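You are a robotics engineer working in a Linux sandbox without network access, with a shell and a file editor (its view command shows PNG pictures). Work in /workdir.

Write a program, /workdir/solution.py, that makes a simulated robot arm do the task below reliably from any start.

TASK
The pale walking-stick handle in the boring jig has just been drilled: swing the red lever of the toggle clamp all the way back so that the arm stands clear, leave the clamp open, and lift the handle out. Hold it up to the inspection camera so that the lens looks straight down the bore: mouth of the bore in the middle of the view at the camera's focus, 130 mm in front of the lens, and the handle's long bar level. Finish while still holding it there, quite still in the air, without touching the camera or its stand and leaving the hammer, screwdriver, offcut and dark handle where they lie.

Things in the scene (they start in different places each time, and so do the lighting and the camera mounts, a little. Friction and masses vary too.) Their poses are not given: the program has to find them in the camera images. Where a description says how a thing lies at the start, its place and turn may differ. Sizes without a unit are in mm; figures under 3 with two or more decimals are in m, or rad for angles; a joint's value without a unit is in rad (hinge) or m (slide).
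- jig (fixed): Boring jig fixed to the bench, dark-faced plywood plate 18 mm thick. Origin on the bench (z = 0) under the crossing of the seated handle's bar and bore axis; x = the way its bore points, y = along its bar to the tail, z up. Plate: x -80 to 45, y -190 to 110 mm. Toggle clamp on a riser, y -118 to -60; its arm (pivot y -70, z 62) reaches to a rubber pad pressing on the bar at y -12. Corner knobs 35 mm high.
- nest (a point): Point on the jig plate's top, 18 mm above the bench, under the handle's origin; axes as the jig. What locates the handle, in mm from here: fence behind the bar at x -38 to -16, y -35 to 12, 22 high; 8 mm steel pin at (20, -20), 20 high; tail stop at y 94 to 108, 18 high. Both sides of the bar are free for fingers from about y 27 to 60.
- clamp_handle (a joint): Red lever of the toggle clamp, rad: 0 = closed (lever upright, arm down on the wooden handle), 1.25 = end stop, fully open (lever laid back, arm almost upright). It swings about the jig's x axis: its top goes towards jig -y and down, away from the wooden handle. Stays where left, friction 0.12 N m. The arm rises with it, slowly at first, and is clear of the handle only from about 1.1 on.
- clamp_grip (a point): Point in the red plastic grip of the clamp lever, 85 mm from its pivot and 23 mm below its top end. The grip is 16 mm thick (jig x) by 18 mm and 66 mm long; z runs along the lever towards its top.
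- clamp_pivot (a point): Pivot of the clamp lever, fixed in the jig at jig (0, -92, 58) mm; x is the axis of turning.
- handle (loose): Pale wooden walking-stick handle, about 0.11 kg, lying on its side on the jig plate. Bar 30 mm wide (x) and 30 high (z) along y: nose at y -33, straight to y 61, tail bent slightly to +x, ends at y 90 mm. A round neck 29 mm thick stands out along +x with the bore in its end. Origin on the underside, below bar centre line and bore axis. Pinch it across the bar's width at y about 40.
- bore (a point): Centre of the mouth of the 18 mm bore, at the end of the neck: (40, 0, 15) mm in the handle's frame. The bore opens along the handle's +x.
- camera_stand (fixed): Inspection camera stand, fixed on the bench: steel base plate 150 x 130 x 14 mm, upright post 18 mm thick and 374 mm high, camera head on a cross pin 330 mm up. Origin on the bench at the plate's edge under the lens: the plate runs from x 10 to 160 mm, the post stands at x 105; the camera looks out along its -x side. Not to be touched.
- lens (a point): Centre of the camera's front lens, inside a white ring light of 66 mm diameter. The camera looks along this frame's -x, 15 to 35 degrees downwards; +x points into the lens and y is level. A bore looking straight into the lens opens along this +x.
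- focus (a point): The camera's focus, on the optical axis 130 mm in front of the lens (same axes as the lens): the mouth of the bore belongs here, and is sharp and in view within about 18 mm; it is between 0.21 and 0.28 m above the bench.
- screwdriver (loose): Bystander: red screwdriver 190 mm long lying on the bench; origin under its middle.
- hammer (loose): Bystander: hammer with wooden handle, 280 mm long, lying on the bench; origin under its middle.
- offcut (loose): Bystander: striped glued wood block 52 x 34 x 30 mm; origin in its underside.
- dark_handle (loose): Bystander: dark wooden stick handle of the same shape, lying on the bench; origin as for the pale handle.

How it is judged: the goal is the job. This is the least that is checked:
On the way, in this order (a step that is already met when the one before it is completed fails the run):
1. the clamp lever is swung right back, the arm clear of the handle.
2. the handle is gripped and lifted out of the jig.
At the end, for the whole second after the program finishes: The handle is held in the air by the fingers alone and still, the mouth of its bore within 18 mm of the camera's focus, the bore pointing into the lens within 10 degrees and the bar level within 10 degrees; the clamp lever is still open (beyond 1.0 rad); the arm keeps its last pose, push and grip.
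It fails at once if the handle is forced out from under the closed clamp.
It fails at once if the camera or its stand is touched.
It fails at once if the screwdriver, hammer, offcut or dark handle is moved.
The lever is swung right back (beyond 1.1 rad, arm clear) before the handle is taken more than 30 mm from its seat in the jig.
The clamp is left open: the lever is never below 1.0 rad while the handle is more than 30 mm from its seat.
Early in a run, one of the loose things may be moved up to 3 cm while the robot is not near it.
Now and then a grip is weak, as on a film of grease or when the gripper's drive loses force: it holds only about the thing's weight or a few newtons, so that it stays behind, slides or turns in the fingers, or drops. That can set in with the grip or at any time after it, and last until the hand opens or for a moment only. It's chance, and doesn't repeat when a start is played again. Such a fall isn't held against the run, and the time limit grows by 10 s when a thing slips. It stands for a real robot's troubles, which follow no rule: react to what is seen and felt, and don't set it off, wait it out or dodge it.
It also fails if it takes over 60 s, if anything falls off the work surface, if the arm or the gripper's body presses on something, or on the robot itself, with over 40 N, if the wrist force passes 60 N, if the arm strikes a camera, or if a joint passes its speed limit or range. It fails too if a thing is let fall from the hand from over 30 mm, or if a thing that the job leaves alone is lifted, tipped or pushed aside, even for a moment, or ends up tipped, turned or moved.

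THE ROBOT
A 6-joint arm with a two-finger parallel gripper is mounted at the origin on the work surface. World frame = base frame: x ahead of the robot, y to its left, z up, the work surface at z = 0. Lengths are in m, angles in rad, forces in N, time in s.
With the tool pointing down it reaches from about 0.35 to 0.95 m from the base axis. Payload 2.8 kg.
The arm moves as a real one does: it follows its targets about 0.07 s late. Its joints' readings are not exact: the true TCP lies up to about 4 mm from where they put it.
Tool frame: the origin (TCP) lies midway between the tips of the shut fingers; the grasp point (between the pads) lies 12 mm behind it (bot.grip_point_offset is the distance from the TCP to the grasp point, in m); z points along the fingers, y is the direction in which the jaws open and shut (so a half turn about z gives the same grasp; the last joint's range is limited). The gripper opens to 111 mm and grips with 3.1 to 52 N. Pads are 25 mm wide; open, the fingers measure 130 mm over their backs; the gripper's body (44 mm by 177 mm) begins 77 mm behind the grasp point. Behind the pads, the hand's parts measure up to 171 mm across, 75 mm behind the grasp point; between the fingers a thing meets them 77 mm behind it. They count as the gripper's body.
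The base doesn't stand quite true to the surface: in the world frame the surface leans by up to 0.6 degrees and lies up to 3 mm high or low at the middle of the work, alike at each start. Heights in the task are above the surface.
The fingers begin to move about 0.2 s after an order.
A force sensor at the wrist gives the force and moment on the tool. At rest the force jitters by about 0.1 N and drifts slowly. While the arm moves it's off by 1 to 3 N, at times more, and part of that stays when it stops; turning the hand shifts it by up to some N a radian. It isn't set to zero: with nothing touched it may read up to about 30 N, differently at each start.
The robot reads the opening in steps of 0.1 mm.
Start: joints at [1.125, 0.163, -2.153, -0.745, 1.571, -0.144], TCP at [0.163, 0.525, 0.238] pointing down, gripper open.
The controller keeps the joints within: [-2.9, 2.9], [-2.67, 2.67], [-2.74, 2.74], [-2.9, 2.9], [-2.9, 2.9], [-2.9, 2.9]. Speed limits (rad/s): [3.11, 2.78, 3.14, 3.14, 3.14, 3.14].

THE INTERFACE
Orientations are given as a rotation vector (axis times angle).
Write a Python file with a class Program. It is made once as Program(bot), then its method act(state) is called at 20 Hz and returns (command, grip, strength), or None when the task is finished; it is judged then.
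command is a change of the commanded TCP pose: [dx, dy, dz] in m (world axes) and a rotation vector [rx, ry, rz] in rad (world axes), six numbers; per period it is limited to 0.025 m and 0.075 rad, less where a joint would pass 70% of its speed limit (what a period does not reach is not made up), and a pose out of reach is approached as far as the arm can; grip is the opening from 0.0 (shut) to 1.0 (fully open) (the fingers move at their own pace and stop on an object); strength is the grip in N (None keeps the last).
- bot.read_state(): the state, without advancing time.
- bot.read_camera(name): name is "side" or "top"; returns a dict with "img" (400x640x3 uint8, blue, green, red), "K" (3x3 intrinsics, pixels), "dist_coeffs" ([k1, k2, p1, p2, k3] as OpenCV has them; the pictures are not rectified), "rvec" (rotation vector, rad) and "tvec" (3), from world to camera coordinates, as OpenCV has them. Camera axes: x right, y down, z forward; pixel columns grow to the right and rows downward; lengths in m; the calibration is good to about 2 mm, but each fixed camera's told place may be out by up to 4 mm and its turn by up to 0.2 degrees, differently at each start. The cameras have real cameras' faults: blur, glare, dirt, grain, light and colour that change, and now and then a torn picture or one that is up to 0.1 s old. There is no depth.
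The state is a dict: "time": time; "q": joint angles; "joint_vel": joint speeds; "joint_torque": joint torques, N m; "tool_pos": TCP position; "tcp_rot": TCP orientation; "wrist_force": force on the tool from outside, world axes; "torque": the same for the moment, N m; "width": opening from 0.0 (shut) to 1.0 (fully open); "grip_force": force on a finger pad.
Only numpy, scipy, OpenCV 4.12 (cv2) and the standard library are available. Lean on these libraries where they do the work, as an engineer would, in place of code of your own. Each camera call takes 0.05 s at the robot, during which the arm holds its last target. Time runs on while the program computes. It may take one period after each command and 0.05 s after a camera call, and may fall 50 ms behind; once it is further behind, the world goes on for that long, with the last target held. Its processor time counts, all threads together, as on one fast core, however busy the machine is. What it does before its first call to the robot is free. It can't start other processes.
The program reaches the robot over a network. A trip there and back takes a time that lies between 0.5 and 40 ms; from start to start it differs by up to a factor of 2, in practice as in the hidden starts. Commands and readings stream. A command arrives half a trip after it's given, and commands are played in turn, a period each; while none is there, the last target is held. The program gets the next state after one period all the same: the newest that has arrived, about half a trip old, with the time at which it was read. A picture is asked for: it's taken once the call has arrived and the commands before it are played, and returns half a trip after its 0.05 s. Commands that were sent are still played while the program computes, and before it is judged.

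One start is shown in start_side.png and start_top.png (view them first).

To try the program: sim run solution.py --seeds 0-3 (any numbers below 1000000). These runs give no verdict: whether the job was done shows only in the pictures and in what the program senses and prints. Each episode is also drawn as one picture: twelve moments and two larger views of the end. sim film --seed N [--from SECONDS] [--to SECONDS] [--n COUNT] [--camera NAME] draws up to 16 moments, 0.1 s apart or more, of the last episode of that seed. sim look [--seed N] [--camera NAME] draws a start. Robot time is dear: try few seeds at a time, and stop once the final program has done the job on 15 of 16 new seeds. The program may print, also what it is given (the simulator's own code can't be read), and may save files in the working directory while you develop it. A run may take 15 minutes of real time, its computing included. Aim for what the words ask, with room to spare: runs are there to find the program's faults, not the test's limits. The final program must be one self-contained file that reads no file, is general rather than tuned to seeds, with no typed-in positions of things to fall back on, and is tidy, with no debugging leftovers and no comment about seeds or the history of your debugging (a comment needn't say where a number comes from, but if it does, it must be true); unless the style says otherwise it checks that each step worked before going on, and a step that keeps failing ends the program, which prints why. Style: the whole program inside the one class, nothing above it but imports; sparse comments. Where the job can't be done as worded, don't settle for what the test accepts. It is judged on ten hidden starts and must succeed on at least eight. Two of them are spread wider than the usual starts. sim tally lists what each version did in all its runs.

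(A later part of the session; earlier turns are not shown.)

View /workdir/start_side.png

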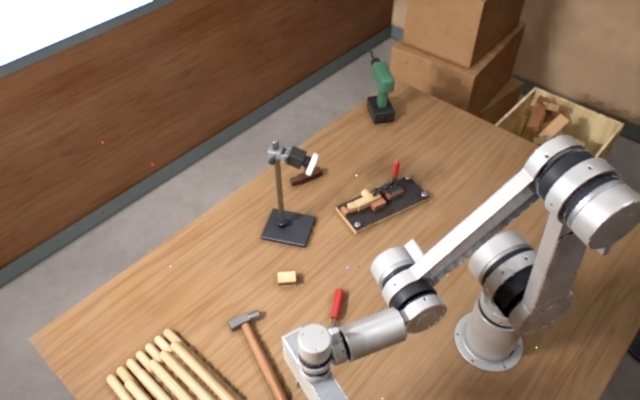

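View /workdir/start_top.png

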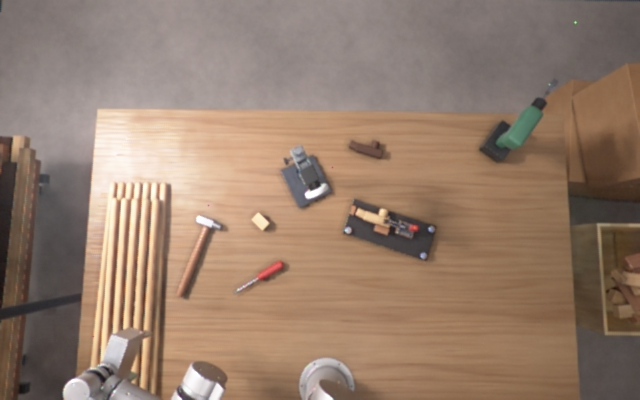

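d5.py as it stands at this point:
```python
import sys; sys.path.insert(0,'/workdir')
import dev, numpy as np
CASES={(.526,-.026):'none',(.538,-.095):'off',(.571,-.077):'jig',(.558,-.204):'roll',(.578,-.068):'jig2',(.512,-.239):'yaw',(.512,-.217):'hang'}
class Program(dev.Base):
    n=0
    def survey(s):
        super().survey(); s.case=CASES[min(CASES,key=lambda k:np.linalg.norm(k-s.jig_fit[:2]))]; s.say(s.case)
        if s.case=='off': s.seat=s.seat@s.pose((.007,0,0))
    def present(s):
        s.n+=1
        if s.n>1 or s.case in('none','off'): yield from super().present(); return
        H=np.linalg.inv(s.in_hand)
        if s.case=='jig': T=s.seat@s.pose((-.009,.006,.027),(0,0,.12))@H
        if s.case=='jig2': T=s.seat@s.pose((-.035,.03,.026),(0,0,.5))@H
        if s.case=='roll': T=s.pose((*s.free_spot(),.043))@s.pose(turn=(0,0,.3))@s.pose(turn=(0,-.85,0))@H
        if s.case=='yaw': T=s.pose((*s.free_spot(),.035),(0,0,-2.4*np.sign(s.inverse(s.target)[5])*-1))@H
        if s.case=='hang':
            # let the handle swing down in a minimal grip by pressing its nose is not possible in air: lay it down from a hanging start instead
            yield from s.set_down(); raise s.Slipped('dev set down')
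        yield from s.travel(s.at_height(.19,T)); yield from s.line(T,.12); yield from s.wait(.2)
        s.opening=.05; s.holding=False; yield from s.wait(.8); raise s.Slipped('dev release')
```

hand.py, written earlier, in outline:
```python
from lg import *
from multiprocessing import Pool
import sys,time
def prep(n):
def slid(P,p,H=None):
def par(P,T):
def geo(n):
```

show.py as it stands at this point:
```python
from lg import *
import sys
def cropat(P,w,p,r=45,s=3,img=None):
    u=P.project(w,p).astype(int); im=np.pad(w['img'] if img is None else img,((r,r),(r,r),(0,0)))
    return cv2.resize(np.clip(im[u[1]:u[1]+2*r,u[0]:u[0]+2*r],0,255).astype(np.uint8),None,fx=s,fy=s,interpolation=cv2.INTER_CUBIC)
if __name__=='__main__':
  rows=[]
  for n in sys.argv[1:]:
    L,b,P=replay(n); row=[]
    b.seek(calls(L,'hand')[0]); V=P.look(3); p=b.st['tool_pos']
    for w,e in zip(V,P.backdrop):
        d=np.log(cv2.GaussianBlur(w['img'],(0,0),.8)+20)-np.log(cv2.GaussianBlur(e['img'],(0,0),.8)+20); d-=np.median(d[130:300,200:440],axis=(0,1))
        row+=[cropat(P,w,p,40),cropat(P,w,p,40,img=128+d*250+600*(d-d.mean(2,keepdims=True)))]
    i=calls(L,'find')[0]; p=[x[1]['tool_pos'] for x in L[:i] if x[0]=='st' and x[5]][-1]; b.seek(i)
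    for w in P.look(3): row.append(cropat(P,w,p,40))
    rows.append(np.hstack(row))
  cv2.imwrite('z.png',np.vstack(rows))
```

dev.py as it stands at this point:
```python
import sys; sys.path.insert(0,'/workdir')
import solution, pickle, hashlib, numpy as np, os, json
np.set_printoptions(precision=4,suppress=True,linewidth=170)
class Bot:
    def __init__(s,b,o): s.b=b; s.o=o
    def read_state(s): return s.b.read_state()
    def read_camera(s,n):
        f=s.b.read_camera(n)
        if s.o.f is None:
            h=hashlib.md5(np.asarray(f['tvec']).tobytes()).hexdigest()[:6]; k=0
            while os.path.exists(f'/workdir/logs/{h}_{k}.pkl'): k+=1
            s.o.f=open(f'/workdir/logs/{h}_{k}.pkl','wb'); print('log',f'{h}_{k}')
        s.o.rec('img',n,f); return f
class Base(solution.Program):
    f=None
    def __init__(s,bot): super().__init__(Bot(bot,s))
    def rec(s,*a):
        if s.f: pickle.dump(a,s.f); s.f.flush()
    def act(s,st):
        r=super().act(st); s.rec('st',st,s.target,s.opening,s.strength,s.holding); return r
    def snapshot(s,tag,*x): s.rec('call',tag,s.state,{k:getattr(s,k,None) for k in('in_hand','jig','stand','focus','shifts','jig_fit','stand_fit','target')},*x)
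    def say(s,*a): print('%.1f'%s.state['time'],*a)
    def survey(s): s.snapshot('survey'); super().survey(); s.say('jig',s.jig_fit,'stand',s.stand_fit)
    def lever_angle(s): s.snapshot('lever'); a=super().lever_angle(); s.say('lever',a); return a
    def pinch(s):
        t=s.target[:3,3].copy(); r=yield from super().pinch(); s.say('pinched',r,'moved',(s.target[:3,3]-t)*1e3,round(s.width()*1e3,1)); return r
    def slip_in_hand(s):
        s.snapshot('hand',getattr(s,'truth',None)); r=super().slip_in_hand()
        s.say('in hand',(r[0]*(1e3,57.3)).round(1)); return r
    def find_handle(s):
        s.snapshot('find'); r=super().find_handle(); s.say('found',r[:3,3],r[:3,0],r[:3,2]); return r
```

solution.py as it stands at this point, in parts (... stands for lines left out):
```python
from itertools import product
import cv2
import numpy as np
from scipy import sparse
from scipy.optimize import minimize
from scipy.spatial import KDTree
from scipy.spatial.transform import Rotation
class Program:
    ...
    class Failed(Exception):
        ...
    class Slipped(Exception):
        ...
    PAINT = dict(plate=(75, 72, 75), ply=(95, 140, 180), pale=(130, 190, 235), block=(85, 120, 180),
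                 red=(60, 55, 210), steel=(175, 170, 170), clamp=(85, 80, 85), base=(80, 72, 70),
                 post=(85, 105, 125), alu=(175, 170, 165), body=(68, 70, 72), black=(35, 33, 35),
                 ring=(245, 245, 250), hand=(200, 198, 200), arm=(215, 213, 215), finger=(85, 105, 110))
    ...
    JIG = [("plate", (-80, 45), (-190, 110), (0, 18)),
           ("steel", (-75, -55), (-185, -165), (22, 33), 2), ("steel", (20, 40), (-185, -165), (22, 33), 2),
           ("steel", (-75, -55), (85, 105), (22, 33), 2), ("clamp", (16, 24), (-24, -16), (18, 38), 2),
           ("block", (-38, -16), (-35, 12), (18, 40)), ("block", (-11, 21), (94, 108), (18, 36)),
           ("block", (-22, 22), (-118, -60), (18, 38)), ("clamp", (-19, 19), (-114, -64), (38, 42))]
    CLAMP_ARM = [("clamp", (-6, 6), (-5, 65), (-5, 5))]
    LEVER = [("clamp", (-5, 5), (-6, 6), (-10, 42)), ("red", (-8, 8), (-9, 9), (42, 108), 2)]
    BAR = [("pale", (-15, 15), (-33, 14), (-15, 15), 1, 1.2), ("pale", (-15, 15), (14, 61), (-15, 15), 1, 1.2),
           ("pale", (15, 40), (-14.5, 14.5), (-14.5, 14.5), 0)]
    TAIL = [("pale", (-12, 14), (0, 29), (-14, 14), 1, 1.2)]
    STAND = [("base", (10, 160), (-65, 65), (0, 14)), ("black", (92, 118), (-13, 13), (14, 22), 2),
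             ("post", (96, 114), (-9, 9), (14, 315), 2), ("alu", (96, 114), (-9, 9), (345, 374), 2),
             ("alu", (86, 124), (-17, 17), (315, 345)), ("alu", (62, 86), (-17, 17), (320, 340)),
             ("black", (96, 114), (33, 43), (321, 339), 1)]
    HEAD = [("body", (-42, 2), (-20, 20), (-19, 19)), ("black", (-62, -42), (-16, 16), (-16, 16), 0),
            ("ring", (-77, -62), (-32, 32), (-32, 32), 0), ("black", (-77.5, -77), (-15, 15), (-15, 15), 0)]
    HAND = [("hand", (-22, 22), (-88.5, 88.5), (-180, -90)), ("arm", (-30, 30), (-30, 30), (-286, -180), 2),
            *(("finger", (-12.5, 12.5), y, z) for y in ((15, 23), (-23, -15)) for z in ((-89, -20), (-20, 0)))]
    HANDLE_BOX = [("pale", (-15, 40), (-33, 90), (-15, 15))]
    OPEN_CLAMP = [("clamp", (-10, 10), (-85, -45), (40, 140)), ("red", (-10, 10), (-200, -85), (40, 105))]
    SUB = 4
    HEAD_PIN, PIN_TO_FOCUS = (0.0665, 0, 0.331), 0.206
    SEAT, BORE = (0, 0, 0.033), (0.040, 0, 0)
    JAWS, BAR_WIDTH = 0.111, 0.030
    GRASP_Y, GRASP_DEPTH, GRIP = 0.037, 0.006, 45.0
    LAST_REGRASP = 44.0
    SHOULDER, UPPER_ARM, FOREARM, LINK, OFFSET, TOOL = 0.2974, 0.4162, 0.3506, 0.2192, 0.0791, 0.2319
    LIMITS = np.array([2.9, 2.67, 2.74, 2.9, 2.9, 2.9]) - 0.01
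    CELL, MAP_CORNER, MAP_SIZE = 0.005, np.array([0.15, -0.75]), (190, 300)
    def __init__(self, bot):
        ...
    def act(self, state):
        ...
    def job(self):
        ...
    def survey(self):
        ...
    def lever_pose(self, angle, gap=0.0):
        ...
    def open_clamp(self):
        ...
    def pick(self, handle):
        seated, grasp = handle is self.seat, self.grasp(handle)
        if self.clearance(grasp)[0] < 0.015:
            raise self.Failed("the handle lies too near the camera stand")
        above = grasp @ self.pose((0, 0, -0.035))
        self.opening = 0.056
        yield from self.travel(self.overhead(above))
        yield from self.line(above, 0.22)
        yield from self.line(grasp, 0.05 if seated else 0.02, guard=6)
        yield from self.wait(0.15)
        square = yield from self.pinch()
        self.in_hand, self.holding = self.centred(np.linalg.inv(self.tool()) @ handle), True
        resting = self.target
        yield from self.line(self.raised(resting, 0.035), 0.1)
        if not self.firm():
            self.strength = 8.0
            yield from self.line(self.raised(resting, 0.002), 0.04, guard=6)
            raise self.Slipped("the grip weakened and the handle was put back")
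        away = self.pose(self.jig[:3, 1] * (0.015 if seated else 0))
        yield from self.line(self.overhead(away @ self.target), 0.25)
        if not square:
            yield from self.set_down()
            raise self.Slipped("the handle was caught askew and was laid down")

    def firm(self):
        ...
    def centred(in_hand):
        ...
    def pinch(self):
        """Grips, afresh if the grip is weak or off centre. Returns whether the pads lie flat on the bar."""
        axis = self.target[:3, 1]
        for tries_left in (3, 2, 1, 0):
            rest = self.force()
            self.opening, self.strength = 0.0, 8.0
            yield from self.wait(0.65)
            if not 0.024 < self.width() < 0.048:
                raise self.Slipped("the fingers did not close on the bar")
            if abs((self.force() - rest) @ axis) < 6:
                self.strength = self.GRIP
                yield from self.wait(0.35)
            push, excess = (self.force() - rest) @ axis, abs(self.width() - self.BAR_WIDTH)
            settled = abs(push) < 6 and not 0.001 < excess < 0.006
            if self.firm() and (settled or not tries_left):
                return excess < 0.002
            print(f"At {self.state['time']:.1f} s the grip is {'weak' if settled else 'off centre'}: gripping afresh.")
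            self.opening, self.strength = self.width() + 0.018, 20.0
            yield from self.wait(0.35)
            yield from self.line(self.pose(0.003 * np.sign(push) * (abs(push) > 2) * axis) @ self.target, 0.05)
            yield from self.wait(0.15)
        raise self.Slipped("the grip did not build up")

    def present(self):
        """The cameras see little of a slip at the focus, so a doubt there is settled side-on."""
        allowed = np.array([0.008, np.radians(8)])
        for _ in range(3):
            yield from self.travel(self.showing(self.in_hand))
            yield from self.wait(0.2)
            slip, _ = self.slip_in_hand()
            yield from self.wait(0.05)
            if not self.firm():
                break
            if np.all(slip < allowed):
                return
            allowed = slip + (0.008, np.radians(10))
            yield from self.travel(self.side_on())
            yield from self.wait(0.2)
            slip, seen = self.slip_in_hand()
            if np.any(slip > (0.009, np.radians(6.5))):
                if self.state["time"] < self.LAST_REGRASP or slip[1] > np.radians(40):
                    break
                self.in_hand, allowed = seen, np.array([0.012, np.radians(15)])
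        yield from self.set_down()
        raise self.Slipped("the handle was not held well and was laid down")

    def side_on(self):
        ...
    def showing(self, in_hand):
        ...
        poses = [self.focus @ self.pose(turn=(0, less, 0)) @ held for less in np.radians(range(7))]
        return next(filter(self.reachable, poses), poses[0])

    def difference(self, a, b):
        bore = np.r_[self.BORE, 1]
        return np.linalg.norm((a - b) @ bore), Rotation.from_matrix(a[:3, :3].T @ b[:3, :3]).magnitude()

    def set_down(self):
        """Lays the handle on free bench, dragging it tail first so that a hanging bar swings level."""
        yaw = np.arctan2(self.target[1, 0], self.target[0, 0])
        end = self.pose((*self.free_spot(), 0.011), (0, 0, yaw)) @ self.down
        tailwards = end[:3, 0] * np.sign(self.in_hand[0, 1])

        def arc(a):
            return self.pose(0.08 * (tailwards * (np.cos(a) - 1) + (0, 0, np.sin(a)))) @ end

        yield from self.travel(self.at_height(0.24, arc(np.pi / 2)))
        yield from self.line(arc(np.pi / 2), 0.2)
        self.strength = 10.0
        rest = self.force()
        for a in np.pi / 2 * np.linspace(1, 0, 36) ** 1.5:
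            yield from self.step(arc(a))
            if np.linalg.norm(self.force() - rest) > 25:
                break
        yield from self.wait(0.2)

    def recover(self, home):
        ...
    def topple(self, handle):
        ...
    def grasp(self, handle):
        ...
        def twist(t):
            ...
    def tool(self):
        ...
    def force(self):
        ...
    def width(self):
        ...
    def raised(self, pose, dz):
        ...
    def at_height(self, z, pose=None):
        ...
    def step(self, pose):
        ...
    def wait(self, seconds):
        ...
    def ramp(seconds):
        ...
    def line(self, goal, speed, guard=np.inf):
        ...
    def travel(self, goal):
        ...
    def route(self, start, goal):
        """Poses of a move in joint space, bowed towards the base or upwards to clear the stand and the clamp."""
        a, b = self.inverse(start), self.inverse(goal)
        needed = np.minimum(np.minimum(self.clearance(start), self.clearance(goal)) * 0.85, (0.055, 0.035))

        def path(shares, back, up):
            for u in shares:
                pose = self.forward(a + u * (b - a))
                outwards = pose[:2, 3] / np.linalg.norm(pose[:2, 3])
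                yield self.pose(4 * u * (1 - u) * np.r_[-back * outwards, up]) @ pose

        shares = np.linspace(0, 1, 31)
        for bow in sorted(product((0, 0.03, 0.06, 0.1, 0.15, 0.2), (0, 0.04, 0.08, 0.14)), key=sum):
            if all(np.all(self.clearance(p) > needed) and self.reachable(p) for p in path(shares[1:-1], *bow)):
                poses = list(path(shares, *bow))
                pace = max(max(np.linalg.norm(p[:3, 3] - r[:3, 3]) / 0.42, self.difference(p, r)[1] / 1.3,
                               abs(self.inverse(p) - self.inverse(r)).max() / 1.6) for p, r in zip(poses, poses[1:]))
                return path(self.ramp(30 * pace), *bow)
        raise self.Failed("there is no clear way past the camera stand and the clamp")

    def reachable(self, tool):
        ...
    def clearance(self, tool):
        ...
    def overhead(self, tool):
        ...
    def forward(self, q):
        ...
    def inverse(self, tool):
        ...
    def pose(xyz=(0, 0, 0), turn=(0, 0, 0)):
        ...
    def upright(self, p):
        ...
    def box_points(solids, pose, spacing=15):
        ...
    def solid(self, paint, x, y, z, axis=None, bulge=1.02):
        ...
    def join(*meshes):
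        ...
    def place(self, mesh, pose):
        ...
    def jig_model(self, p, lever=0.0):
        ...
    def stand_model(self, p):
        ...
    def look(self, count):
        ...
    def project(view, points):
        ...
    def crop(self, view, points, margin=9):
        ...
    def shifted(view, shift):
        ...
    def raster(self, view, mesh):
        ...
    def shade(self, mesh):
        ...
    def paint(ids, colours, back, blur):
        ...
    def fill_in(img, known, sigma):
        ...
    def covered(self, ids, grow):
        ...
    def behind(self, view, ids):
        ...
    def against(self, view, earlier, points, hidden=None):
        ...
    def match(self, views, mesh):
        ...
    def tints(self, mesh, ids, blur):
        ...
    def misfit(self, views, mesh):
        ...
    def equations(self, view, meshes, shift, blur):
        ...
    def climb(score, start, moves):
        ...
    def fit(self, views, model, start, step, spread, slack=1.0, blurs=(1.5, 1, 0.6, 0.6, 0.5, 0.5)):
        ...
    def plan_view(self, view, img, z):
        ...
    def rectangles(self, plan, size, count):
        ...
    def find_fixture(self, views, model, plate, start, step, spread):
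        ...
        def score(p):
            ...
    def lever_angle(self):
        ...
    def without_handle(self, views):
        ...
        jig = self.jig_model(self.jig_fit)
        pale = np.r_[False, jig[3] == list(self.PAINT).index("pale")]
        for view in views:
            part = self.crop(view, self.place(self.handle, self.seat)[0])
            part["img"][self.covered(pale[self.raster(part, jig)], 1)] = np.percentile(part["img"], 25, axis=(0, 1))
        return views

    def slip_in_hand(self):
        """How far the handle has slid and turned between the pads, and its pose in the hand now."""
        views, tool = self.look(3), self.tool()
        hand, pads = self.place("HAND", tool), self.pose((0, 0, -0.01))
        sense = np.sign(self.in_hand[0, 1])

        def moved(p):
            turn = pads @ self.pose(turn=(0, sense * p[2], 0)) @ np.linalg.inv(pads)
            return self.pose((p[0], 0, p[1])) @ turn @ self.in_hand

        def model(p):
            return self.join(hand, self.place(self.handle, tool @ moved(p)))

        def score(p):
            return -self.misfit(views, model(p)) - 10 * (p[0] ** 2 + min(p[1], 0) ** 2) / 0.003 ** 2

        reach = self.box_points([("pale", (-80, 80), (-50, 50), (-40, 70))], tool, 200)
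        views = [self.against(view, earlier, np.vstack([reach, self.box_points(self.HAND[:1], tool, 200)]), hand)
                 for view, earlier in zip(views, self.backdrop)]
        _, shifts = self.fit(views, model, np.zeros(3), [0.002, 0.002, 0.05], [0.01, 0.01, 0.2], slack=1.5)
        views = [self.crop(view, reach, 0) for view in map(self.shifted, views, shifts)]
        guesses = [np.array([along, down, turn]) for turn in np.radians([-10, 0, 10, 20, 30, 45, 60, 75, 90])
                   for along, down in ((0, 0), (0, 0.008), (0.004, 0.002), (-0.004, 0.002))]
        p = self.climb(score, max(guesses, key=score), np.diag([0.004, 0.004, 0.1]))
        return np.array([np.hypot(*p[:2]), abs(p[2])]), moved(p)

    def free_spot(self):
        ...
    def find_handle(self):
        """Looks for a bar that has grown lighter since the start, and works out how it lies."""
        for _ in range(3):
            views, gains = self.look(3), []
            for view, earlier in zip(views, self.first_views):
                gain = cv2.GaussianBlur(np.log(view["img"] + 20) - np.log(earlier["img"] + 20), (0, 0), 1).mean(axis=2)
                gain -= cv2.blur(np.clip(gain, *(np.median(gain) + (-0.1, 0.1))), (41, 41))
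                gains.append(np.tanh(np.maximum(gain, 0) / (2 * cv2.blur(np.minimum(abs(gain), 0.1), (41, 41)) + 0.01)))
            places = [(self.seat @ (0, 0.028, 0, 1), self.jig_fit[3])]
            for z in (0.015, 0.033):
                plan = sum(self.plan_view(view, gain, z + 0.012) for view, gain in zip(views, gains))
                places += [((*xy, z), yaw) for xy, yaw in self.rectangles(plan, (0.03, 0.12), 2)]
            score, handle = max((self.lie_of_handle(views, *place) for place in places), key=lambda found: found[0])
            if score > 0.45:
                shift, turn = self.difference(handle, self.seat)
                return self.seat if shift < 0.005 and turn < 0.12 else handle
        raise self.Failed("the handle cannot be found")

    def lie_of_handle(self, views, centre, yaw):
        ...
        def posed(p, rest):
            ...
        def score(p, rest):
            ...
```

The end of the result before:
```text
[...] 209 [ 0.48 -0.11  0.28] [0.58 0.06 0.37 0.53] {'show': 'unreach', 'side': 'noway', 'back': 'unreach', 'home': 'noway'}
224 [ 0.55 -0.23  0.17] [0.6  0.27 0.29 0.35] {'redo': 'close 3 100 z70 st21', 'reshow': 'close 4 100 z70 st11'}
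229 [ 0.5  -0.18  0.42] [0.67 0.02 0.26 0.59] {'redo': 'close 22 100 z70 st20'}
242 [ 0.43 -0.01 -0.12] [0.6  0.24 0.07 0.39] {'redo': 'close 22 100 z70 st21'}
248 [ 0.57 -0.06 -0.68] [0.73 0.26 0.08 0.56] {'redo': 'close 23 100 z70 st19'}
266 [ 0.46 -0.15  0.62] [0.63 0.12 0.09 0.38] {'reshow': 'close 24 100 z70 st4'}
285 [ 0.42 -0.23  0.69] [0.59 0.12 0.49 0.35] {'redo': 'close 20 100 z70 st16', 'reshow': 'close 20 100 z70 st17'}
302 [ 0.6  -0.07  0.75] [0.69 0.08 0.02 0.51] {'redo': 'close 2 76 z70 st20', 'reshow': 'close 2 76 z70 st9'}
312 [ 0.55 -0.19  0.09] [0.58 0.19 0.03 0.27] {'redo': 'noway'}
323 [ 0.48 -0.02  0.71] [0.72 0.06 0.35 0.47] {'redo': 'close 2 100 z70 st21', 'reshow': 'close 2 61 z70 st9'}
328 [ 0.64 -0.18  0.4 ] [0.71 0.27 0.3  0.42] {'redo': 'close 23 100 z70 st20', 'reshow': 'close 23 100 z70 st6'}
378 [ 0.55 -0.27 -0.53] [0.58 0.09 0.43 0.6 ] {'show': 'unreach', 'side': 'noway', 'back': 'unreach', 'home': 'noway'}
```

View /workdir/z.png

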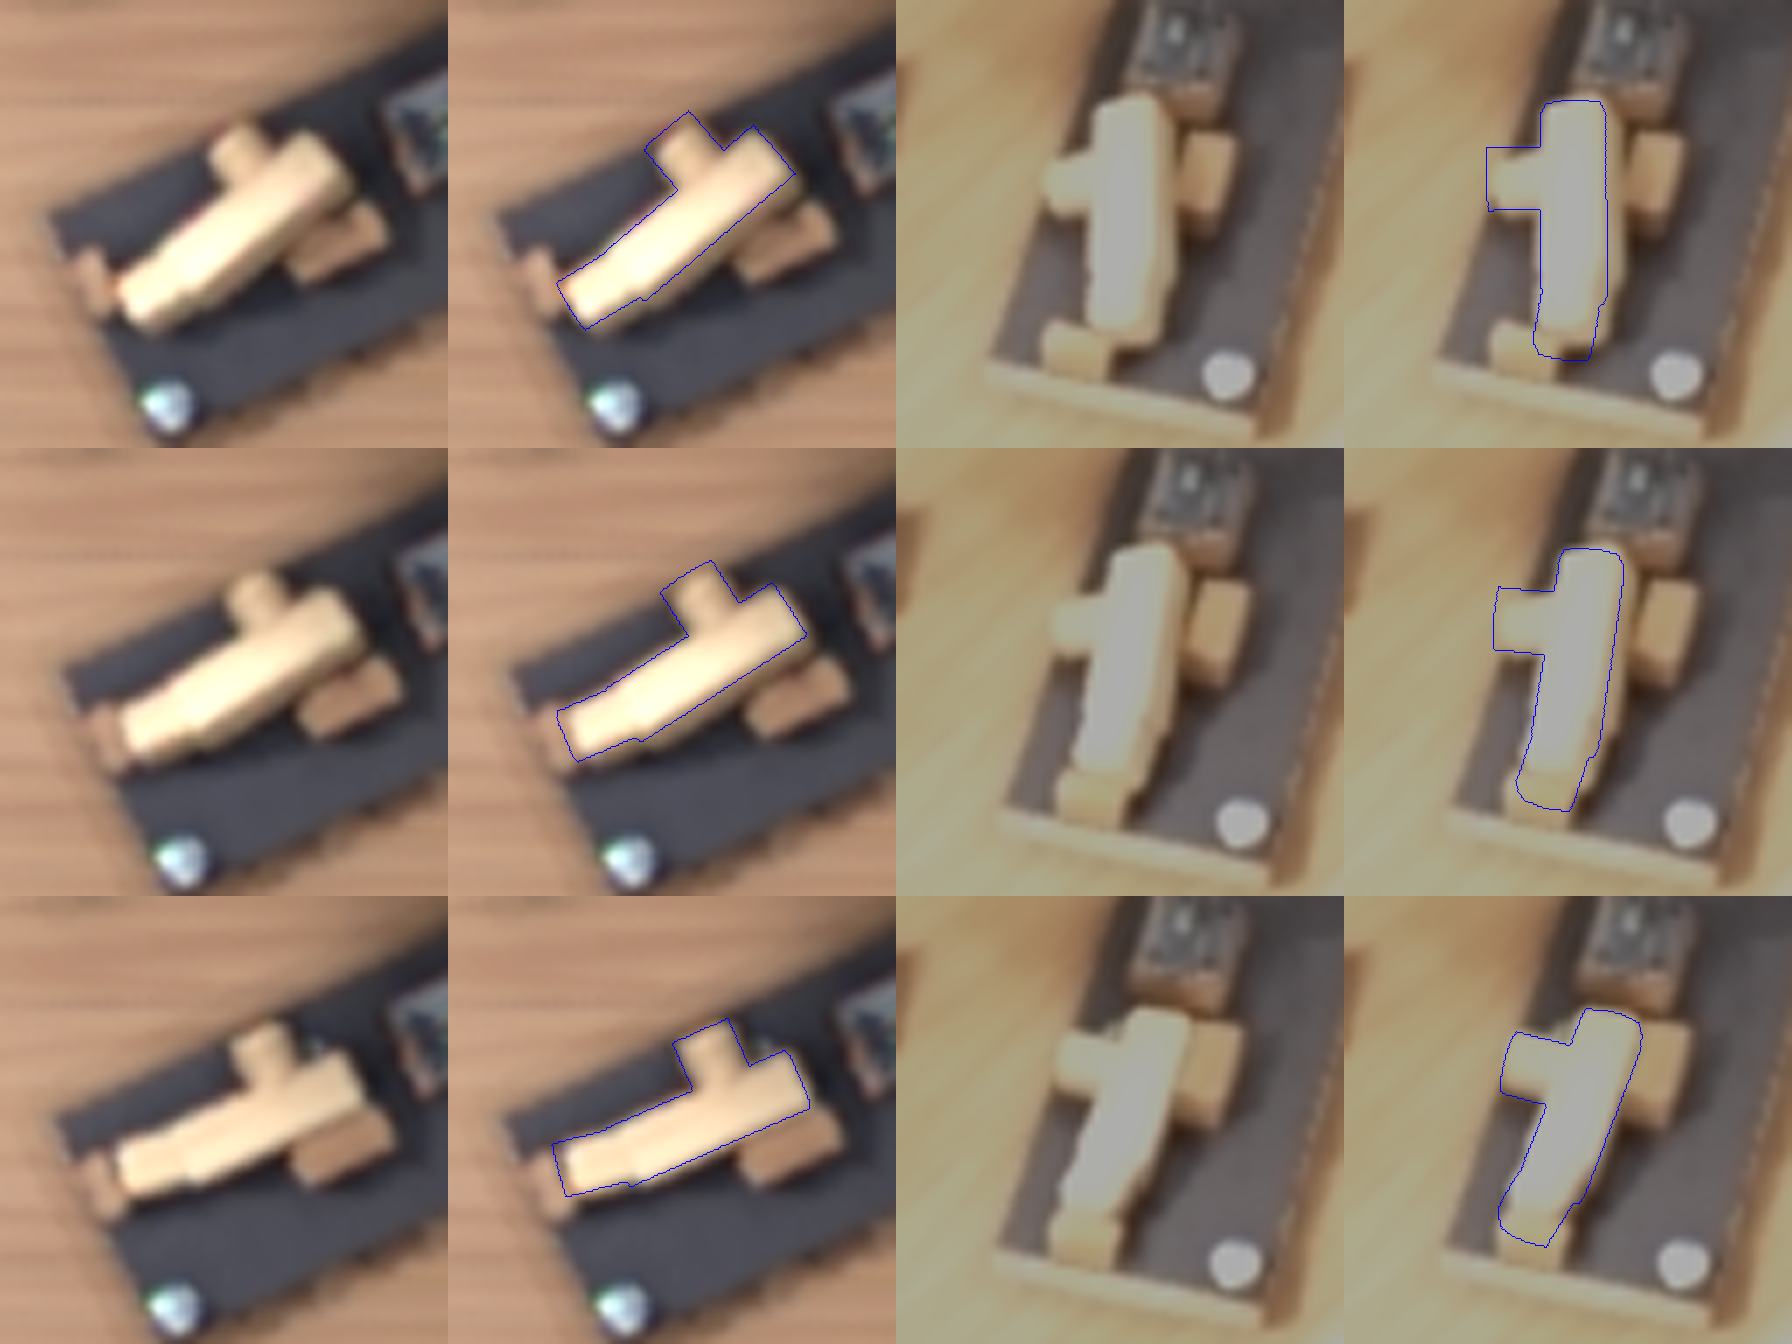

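```bash
cd /workdir; export OMP_NUM_THREADS=1 OPENBLAS_NUM_THREADS=1; python3 - <<'E'
s=open('solution.py').read()
def rep(a,b):
    global s
    assert s.count(a)==1,a
    s=s.replace(a,b)
rep("""        needed = np.minimum(np.minimum(self.clearance(start), self.clearance(goal)) * 0.85, (0.055, 0.035))
""","""        at_ends = np.minimum(self.clearance(start), self.clearance(goal))
        margins = [np.clip(0.85 * at_ends, 0.012, most) for most in ((0.055, 0.035), (0.025, 0.018))]
        bows = sorted(product((0, 0.03, 0.06, 0.1, 0.15, 0.2), (0, 0.04, 0.08, 0.14, 0.22)), key=sum)
""")
rep("""        for bow in sorted(product((0, 0.03, 0.06, 0.1, 0.15, 0.2), (0, 0.04, 0.08, 0.14)), key=sum):
            if all(np.all(self.clearance(p) > needed)""","""        for margin, bow in product(margins, bows):
            if all(np.all(self.clearance(p) > margin)""")
rep("shift < 0.005 and turn < 0.12","shift < 0.010 and turn < 0.12")
open('solution.py','w').write(s)
E
python3 plan.py | grep -v "'redo': 'close\|unreach"; sim run d5.py --seeds 29,14,26,38 | grep -v drawn
```

```text
Counter({('redo', 'close'): 14, ('reshow', 'close'): 11, ('show', 'unrea'): 6, ('side', 'noway'): 6, ('back', 'unrea'): 6, ('home', 'noway'): 6, ('redo', 'noway'): 3, ('reshow', 'noway'): 3, ('grasp', 'unrea'): 1, ('reshow', 'unrea'): 1, ('reside', 'noway'): 1}) 0.36518124100000016
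144 [ 0.61 -0.3  -0.3 ] [ 0.6   0.11 -0.1   0.59] {'redo': 'noway', 'reshow': 'noway'}
266 [ 0.46 -0.15  0.62] [0.63 0.12 0.09 0.38] {'reshow': 'close 24 100 z70 st4'}
302 [ 0.6  -0.07  0.75] [0.69 0.08 0.02 0.51] {'redo': 'noway', 'reshow': 'noway'}
323 [ 0.48 -0.02  0.71] [0.72 0.06 0.35 0.47] {'redo': 'noway', 'reshow': 'noway'}
seed 29: ran (21.9 s, 1.82 s of it while the program computed)
  peaks (forces smoothed over 0.04 s; joint_speed as a share of its limit): {'wrist_N': 12.55, 'joint_speed': 0.49}
  printed:
    log 46a2bb_1
    0.5 jig [ 0.5261 -0.0259 -0.0011 -0.144 ] stand [ 0.6692  0.0345 -0.001   0.2879  0.5876]
    0.5 none
    13.3 lever 1.25
    16.7 pinched True moved [0. 0. 0.] 29.9
    20.0 in hand [3.1 0.6]
seed 14: ran (31.0 s, 2.82 s of it while the program computed)
  peaks (forces smoothed over 0.04 s; joint_speed as a share of its limit): {'wrist_N': 12.63, 'joint_speed': 0.48}
  printed:
    log c2ad07_1
    0.5 jig [ 0.5379 -0.0951  0.0015  0.0313] stand [ 0.6409  0.1133  0.0018 -0.0615  0.4657]
    0.5 off
    13.9 lever 1.2750000000000001
    At 17.8 s the grip is off centre: gripping afresh.
    19.6 pinched True moved [-2.9985 -0.094   0.    ] 30.6
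    23.8 in hand [ 4.3 17. ]
    26.4 in hand [5.1 6.3]
    29.1 in hand [ 6.3 12. ]
seed 26: ran (43.93 s, 3.32 s of it while the program computed)
  peaks (forces smoothed over 0.04 s; joint_speed as a share of its limit): {'wrist_N': 15.2, 'joint_speed': 0.47}
  printed:
    log bfaa37_1
    0.5 jig [ 0.5709 -0.0773  0.0006  0.4663] stand [0.6485 0.1644 0.0003 0.1156 0.5124]
    0.5 jig
    13.9 lever 1.2750000000000001
    17.7 pinched True moved [0. 0. 0.] 30.0
    At 23.0 s dev release.
    27.6 found [ 0.572  -0.0677  0.05  ] [ 0.7565  0.6513 -0.06  ] [-0.0379  0.1352  0.9901]
    At 36.2 s the grip is off centre: gripping afresh.
    38.0 pinched True moved [0. 0. 0.] 30.0
    42.1 in hand [6.6 1.3]
seed 38: ran (52.11 s, 2.91 s of it while the program computed)
  peaks (forces smoothed over 0.04 s; joint_speed as a share of its limit): {'wrist_N': 13.46, 'joint_speed': 0.47}
  printed:
    log c0e3fa_1
    0.4 jig [ 0.5577 -0.2038 -0.0005  0.0308] stand [ 0.6229  0.1891  0.0004 -0.0518  0.4875]
    0.4 roll
    14.0 lever 1.075
    At 17.9 s the grip is off centre: gripping afresh.
    19.7 pinched True moved [-2.9986 -0.0922  0.    ] 30.0
    At 26.7 s dev release.
    33.7 found [ 0.4213 -0.6206  0.0152] [0.8868 0.4622 0.0007] [-0.0039  0.006   1.    ]
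    44.2 pinched True moved [0. 0. 0.] 30.5
    50.2 in hand [5.5 2.8]
4 run
```

```bash
cd /workdir; export OMP_NUM_THREADS=1 OPENBLAS_NUM_THREADS=1; cat > ih.py <<'E'
from hand import *
from show import cropat
def one(a):
    n,k=a; L,b,P=replay(n); i=calls(L,'hand')[k]; b.seek(i); P.state=b.st; P.in_hand=L[i][3]['in_hand']
    om=P.misfit; last={}
    def mf(v,m): last['v']=v; return om(v,m)
    P.misfit=mf; r,H=P.slip_in_hand(); tool=P.tool(); row=[]; print(n,k,par(P,H)*(1e3,1e3,57.3)*(np.sign(P.in_hand[0,1]),1,np.sign(P.in_hand[0,1])))
    for v in last['v']:
        for T in(None,P.in_hand,H):
            if T is None: im=v['img']
            else:
                m=P.join(P.place('HAND',tool),P.place(P.handle,tool@T)); ids=P.raster(v,m); ti=P.tints(m,ids,.8)[1]; ti=ti.reshape(-1,ti.shape[2]); base=P.paint(ids,P.shade(m),v['back'],.8); e=(v['img']-base).reshape(-1,3)
                im=base+(ti@np.linalg.solve(ti.T@ti+.5*np.eye(ti.shape[1]),ti.T@e)).reshape(base.shape)
            row.append(cropat(P,v,tool[:3,3],39,4,img=im))
    return np.hstack(row)
A=[(x.split(':')[0],int(x.split(':')[1])) for x in sys.argv[1:]]
cv2.imwrite('z.png',np.vstack(Pool(4).map(one,A)))
E
python3 ih.py c2ad07_1:0 c2ad07_1:1 b6d585_1:0 b6d585_1:1 183df6_1:1 bc8b86_0:1
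```

View /workdir/z.png

```text
c2ad07_1 0 [-1.03 -3.5  21.19]
b6d585_1 0 [-3.55  1.8  13.21]
c2ad07_1 1 [-4.3   2.51  6.37]
183df6_1 1 [-0.12 11.39 12.84]
b6d585_1 1 [-1.71 -1.65  3.8 ]
bc8b86_0 1 [-3.83  3.21 15.64]
```

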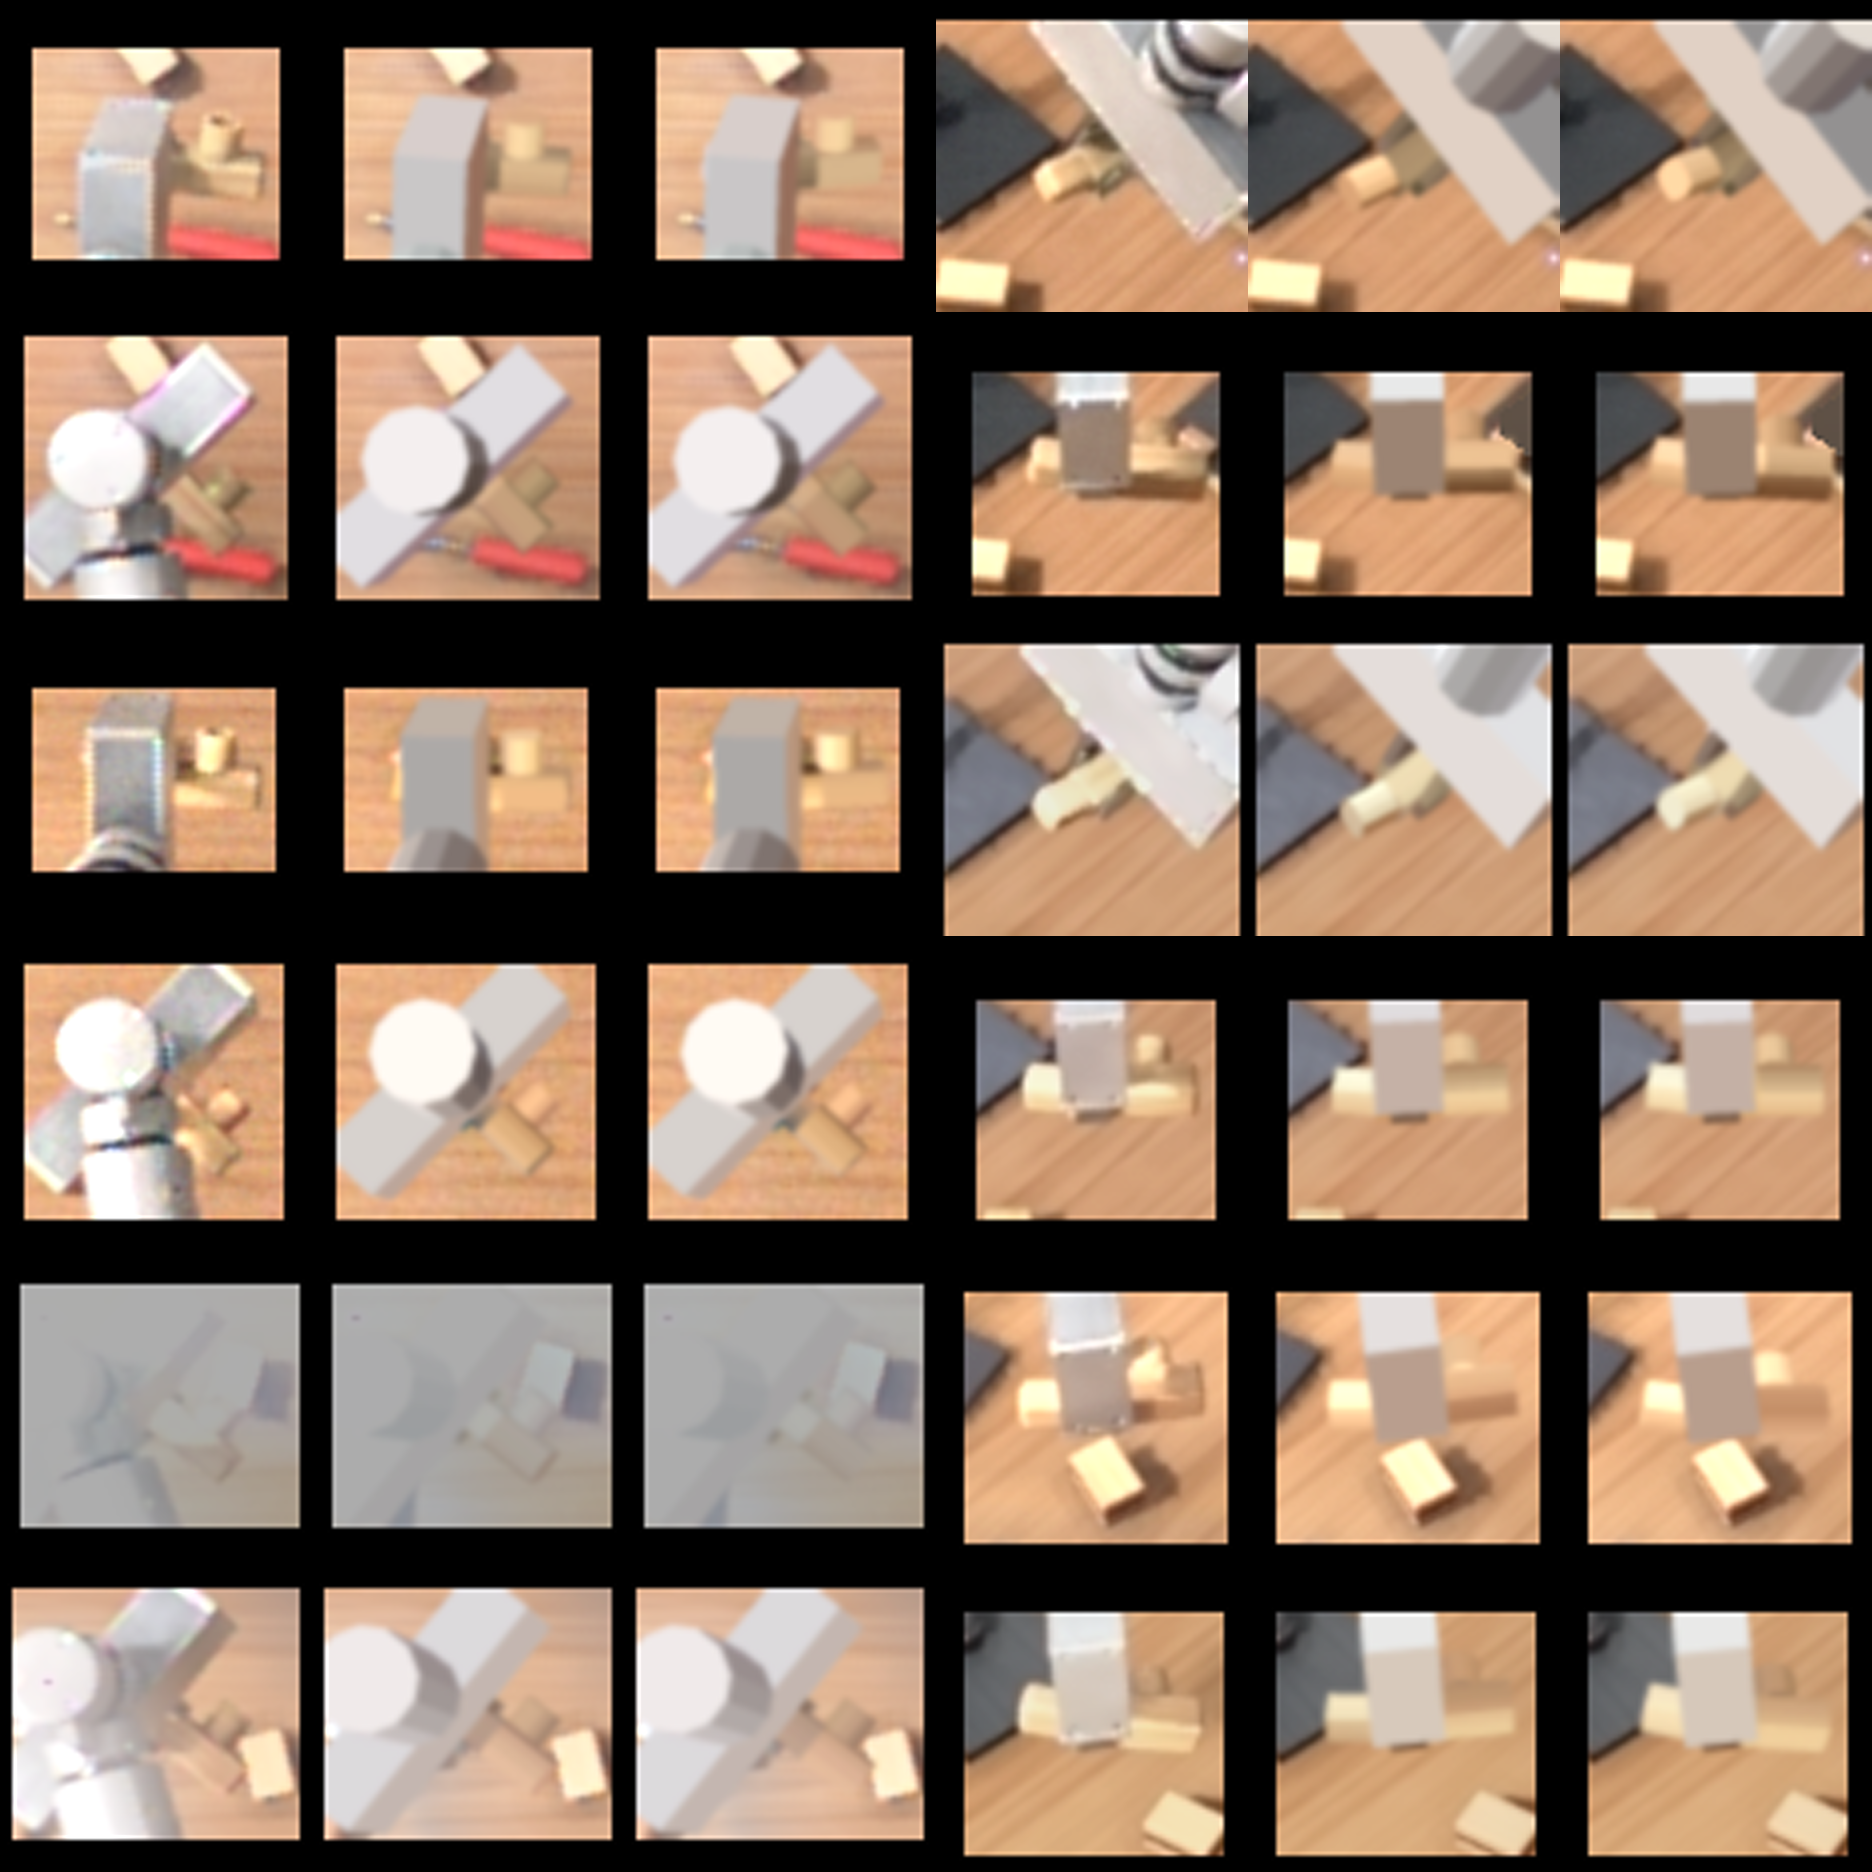

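```bash
cd /workdir; export OMP_NUM_THREADS=1 OPENBLAS_NUM_THREADS=1; cat > ev.py <<'E'
from hand import *
import os,json
src=open('solution.py').read()
VAR=json.loads(sys.argv[1])
def cls(v):
    s=src
    for a,b in v: assert a in s,a; s=s.replace(a,b)
    g={}; exec(s,g); return g['Program']
def one(n):
    try: L=read(n); assert calls(L,'hand'); 
    except: return []
    out=[]; Ps=[replay(n,cls(v)) for v in VAR]
    for k,i in enumerate(calls(L,'hand')):
        row=[]
        for L,b,P in Ps:
            b.seek(i); P.state=b.st; H=L[i][3]['in_hand']; tr=L[i][4]
            if tr is None: tr=H
            else:
                H=np.linalg.inv(P.pose((0,.037,-.006),(0,0,-np.pi/2))@P.down)
                if tr[1,0]*H[1,0]<0: H=P.pose(turn=(0,0,np.pi))@H
            P.in_hand=H; u=np.array([1e3,1e3,57.3])*(np.sign(H[0,1]),1,np.sign(H[0,1]))
            row+=list(par(P,P.slip_in_hand()[1])*u)
        out.append((P.tool()[2,2]<-.995,n,np.r_[par(P,tr)*u,row]))
    return out
N=[os.path.basename(f)[:-4] for f in sorted(glob.glob('logs/*_*.pkl'))]
r=sum(Pool(4).map(one,N),[]); r.sort(key=lambda x:(x[0],x[2][2]))
for s,n,a in r: print('side' if s else 'fin ',n,' | '.join('%5.1f %5.1f %5.1f'%tuple(x) for x in a.reshape(-1,3)))
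E
python3 ev.py '[[],[["(0, 29), (-14, 14)","(0, 32), (-14, 14)"],["(-33, 14)","(-34, 14)"]],[["(0, 29), (-14, 14)","(0, 32), (-14, 14)"],["(-33, 14)","(-34, 14)"],["/ 0.003 ** 2","/ 0.003 ** 2 - 25*np.log1p((p[1]/.004)**2+(p[2]/.1)**2)"]]]'
```

```text
fin  b6d585_1  -0.5   0.6  -0.1 |  -3.5   2.6  14.1 |  -5.7   3.6  15.2 |  -5.7   4.1  18.0
fin  b6d585_1  -0.5   0.6  -0.1 |  -3.6   2.7  12.6 |  -5.4   2.7  13.3 |  -6.2   0.7   8.3
fin  46a2bb_1   0.0   0.0  -0.0 |  -3.3  -0.3   0.8 |  -3.3   1.4   0.5 |  -3.3  -0.2   0.7
fin  6df7c8_0   0.0   0.0  -0.0 |  -4.5  -1.1  -0.1 |  -4.9  -1.0   1.4 |  -4.8  -0.6   0.8
fin  5795ec_0   0.0   0.0  -0.0 |   1.0   0.4   5.7 |   0.1  -1.4   7.6 |  -0.4  -1.0   7.0
fin  b19fbb_0  -0.0   0.0   0.0 |  -3.8   0.0  -4.1 |  -3.9   0.6  -1.7 |  -3.7   0.2  -2.1
fin  bfaa37_1  -0.0   0.0   0.0 |  -5.1   3.4  -1.4 |  -4.5   2.5  -0.5 |  -4.6   0.6   0.5
fin  b6d585_0  -0.0   0.0   0.0 |  -2.7   2.7  13.7 |  -5.2   3.2  14.9 |  -4.8   2.2  13.6
fin  c2ad07_1   0.0   0.0   0.0 |  -1.0  -3.5  21.2 |  -2.4  -3.4  21.3 |  -8.2  -2.0   1.3
fin  c2ad07_1   0.0   0.0   0.0 |  -6.4  -0.0  10.5 |  -7.0  -1.2  14.8 |  -4.9   0.8   0.6
fin  c0e3fa_1  -0.0   0.0   0.0 |  -5.1  -1.5   2.7 |  -4.9  -3.6   9.8 |  -6.8  -2.1   4.0
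fin  bc8b86_0  -0.0   0.0   0.0 |  -3.7   3.1   0.1 |  -3.7   1.2   2.3 |  -3.9   1.1   2.0
fin  c2ad07_0  -0.0   0.0   0.0 |  -1.6  -2.0  21.2 |  -2.7  -1.9  22.6 |  -3.7  -2.6  19.4
fin  c2ad07_0  -0.0   0.0   0.0 |  -1.7  -2.1  18.8 |  -3.8  -2.6  19.7 |  -4.0  -3.4  17.8
fin  183df6_1  -0.9   0.6   0.1 |  -2.3  -0.3  14.6 |  -2.3  -2.0  17.2 |  -3.3  -2.1  14.3
fin  183df6_1  -0.9   0.6   0.1 |  -2.2   0.6  15.4 |  -2.4  -0.9  17.1 |  -3.0  -1.4  14.0
fin  183df6_0 -10.4   0.6   0.1 |  -3.5   3.6  30.4 |  -3.2   2.2  31.5 |  -6.0  -2.0  24.3
fin  d8dd49_0   0.4   5.6   8.1 |  -4.0   4.9   7.4 |  -3.8   4.7   8.8 |  -4.1   3.8   7.5
fin  6d36f8_0  -0.3   0.4  10.1 |  -3.2   3.2  16.6 |  -2.9   2.5  20.2 |  -4.0   2.2  15.6
fin  bc8b86_0   0.1   2.6  11.9 |  -4.6   2.8  19.7 |  -5.2   1.2  23.8 |  -5.3   0.9  23.4
fin  d672e0_0   4.3   1.5  15.1 |   1.1   1.8  22.0 |   0.2   0.1  20.1 |   0.5  -0.5  19.8
fin  5bb93d_0  -1.6   5.5  19.9 |  -9.0  18.4  35.1 | -10.9  21.8  36.5 | -12.0  19.6  34.3
fin  b19fbb_0   1.1   4.5  20.1 |  -3.9   6.6  21.0 |  -0.4  11.5   8.5 |  -1.2   0.8  -0.8
fin  364da0_0  -2.4   7.3  24.9 |  -5.9   5.7  30.9 |  -5.2   3.3  33.3 |  -5.2   3.3  33.3
fin  5f5228_0   3.5   5.6  35.1 |   0.6   4.9  36.9 |   0.5   4.3  36.8 |   0.5   4.3  36.8
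fin  69e5d0_0   5.9   6.2  45.1 |   3.4   7.4  47.7 |   3.3   7.5  48.6 |   3.6   6.1  47.4
side b6d585_1  -0.5   0.6  -0.1 |  -2.3  -1.1   2.9 |  -5.0  -1.0   2.9 |  -5.0  -0.7   3.2
side c2ad07_1   0.0   0.0   0.0 |  -4.3   2.5   6.4 |  -4.4   2.5   6.3 |  -4.4   2.9   4.4
side c2ad07_0  -0.0   0.0   0.0 |  -5.2   1.1   6.2 |  -6.8   1.5   5.7 |  -6.9   1.7   5.1
side 183df6_1  -0.9   0.6   0.1 |  -3.4   0.3  -0.8 |  -5.5   0.6  -0.4 |  -5.3   0.9  -0.6
side bc8b86_0   0.1   2.6  11.9 |  -3.4   3.5  15.7 |  -5.3   4.9  15.7 |  -5.4   4.0  14.9
side b19fbb_0   1.1   4.5  20.1 |   0.3   5.6  21.4 |  -1.2   5.9  22.1 |  -1.5   6.2  21.7
```

```bash
cd /workdir; export OMP_NUM_THREADS=1 OPENBLAS_NUM_THREADS=1; python3 - <<'E'
s=open('solution.py').read()
def rep(a,b):
    global s
    assert s.count(a)==1,a
    s=s.replace(a,b)
rep("def slip_in_hand(self):","def slip_in_hand(self, sceptical=False):")
rep("""            return -self.misfit(views, model(p)) - 10 * (p[0] ** 2 + min(p[1], 0) ** 2) / 0.003 ** 2
""","""            against_gravity = 10 * (p[0] ** 2 + min(p[1], 0) ** 2) / 0.003 ** 2
            any_slip = 25 * sceptical * np.log1p((p[1] / 0.004) ** 2 + (p[2] / 0.1) ** 2)
            return -self.misfit(views, model(p)) - against_gravity - any_slip
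""")
rep("slip, seen = self.slip_in_hand()","slip, seen = self.slip_in_hand(sceptical=True)")
rep("(0.009, np.radians(6.5))","(0.010, np.radians(6.5))")
rep("""        yield from self.set_down()
        raise self.Slipped("the handle was not""","""        yield from self.set_down(slip[1])
        raise self.Slipped("the handle was not""")
rep("""            yield from self.set_down()
""","""            yield from self.set_down(0.3)
""")
rep("def set_down(self):","def set_down(self, droop):")
rep("""        self.strength = 10.0
        rest = self.force()
        for a in np.pi / 2 * np.linspace(1, 0, 36) ** 1.5:
            yield from self.step(arc(a))
""","""        rest = self.force()
        for a in np.pi / 2 * np.linspace(1, 0, 36) ** 1.5:
            if self.target[2, 3] < 0.045 + 0.08 * np.sin(min(droop, np.pi / 2)):
                self.strength = 10.0  # lets the bar turn between the pads when it meets the bench
            yield from self.step(arc(a))
""")
open('solution.py','w').write(s)
s=open('dev.py').read()
s=s.replace("def slip_in_hand(s):","def slip_in_hand(s,**k):").replace("super().slip_in_hand()","super().slip_in_hand(**k)")
open('dev.py','w').write(s)
E
cat > d6.py <<'E'
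import sys; sys.path.insert(0,'/workdir')
import dev, numpy as np
class Program(dev.Base):
    """stands the handle neck-up (or lays it upside down) on the bench before the program goes on"""
    n=0
    def present(s):
        s.n+=1
        if s.n>1: yield from super().present(); return
        s.target_keep=s.target; s.target=s.focus; xy=s.free_spot(); s.target=s.target_keep
        H=s.pose((*xy,.017),(0,0,np.arctan2(xy[1],xy[0])+np.pi/2-.2))
        T=H@np.linalg.inv(s.in_hand); yield from s.travel(s.at_height(.12,T)); yield from s.line(T,.2); yield from s.wait(.2)
        s.opening=.05; s.holding=False; yield from s.wait(.4); yield from s.line(s.at_height(.09),.25)
        G=s.pose((.028,0,0),(0,np.pi/4,0))@s.down
        if abs(s.inverse(H@G)[5]-s.inverse(s.target)[5])>1.8: G=G@s.pose(turn=(0,0,np.pi))
        yield from s.travel(s.raised(H@G,.05)); yield from s.line(H@G,.1); yield from s.wait(.2); s.opening=0; s.strength=50; yield from s.wait(.7); s.say('neck',s.width())
        yield from s.line(s.raised(H@G,.04),.2); U=s.raised(H@s.pose(turn=(0,-np.pi/2,0)),.003)@G
        yield from s.line(s.raised(U,.04),.2); yield from s.line(U,.1); yield from s.wait(.2)
        raise s.Slipped('dev stood it up')
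E
sim run d6.py --seeds 42 | grep -v drawn
```

```text
seed 42: stopped at 60.00 s: out of time (60.0 s, 3.66 s of it while the program computed)
  peaks (forces smoothed over 0.04 s; joint_speed as a share of its limit): {'wrist_N': 14.3, 'joint_speed': 0.47}
  printed:
    log fd773f_0
    0.5 jig [ 0.5763 -0.2314  0.0003 -0.2987] stand [0.6967 0.1068 0.0002 0.4986 0.4584]
    14.4 lever 1.2750000000000001
    At 18.2 s the grip is off centre: gripping afresh.
    20.1 pinched True moved [-2.8671  0.8829  0.    ] 29.9
    30.6 neck 0.026982723503965394
    At 34.4 s dev stood it up.
    39.0 found [0.5526 0.0208 0.0136] [ 0.0172 -0.0012  0.9999] [-0.138  -0.9904  0.0012]
    50.3 found [ 0.5467 -0.0002  0.0148] [-0.0026  0.0114  0.9999] [-0.3842 -0.9232  0.0095]
1 run
```

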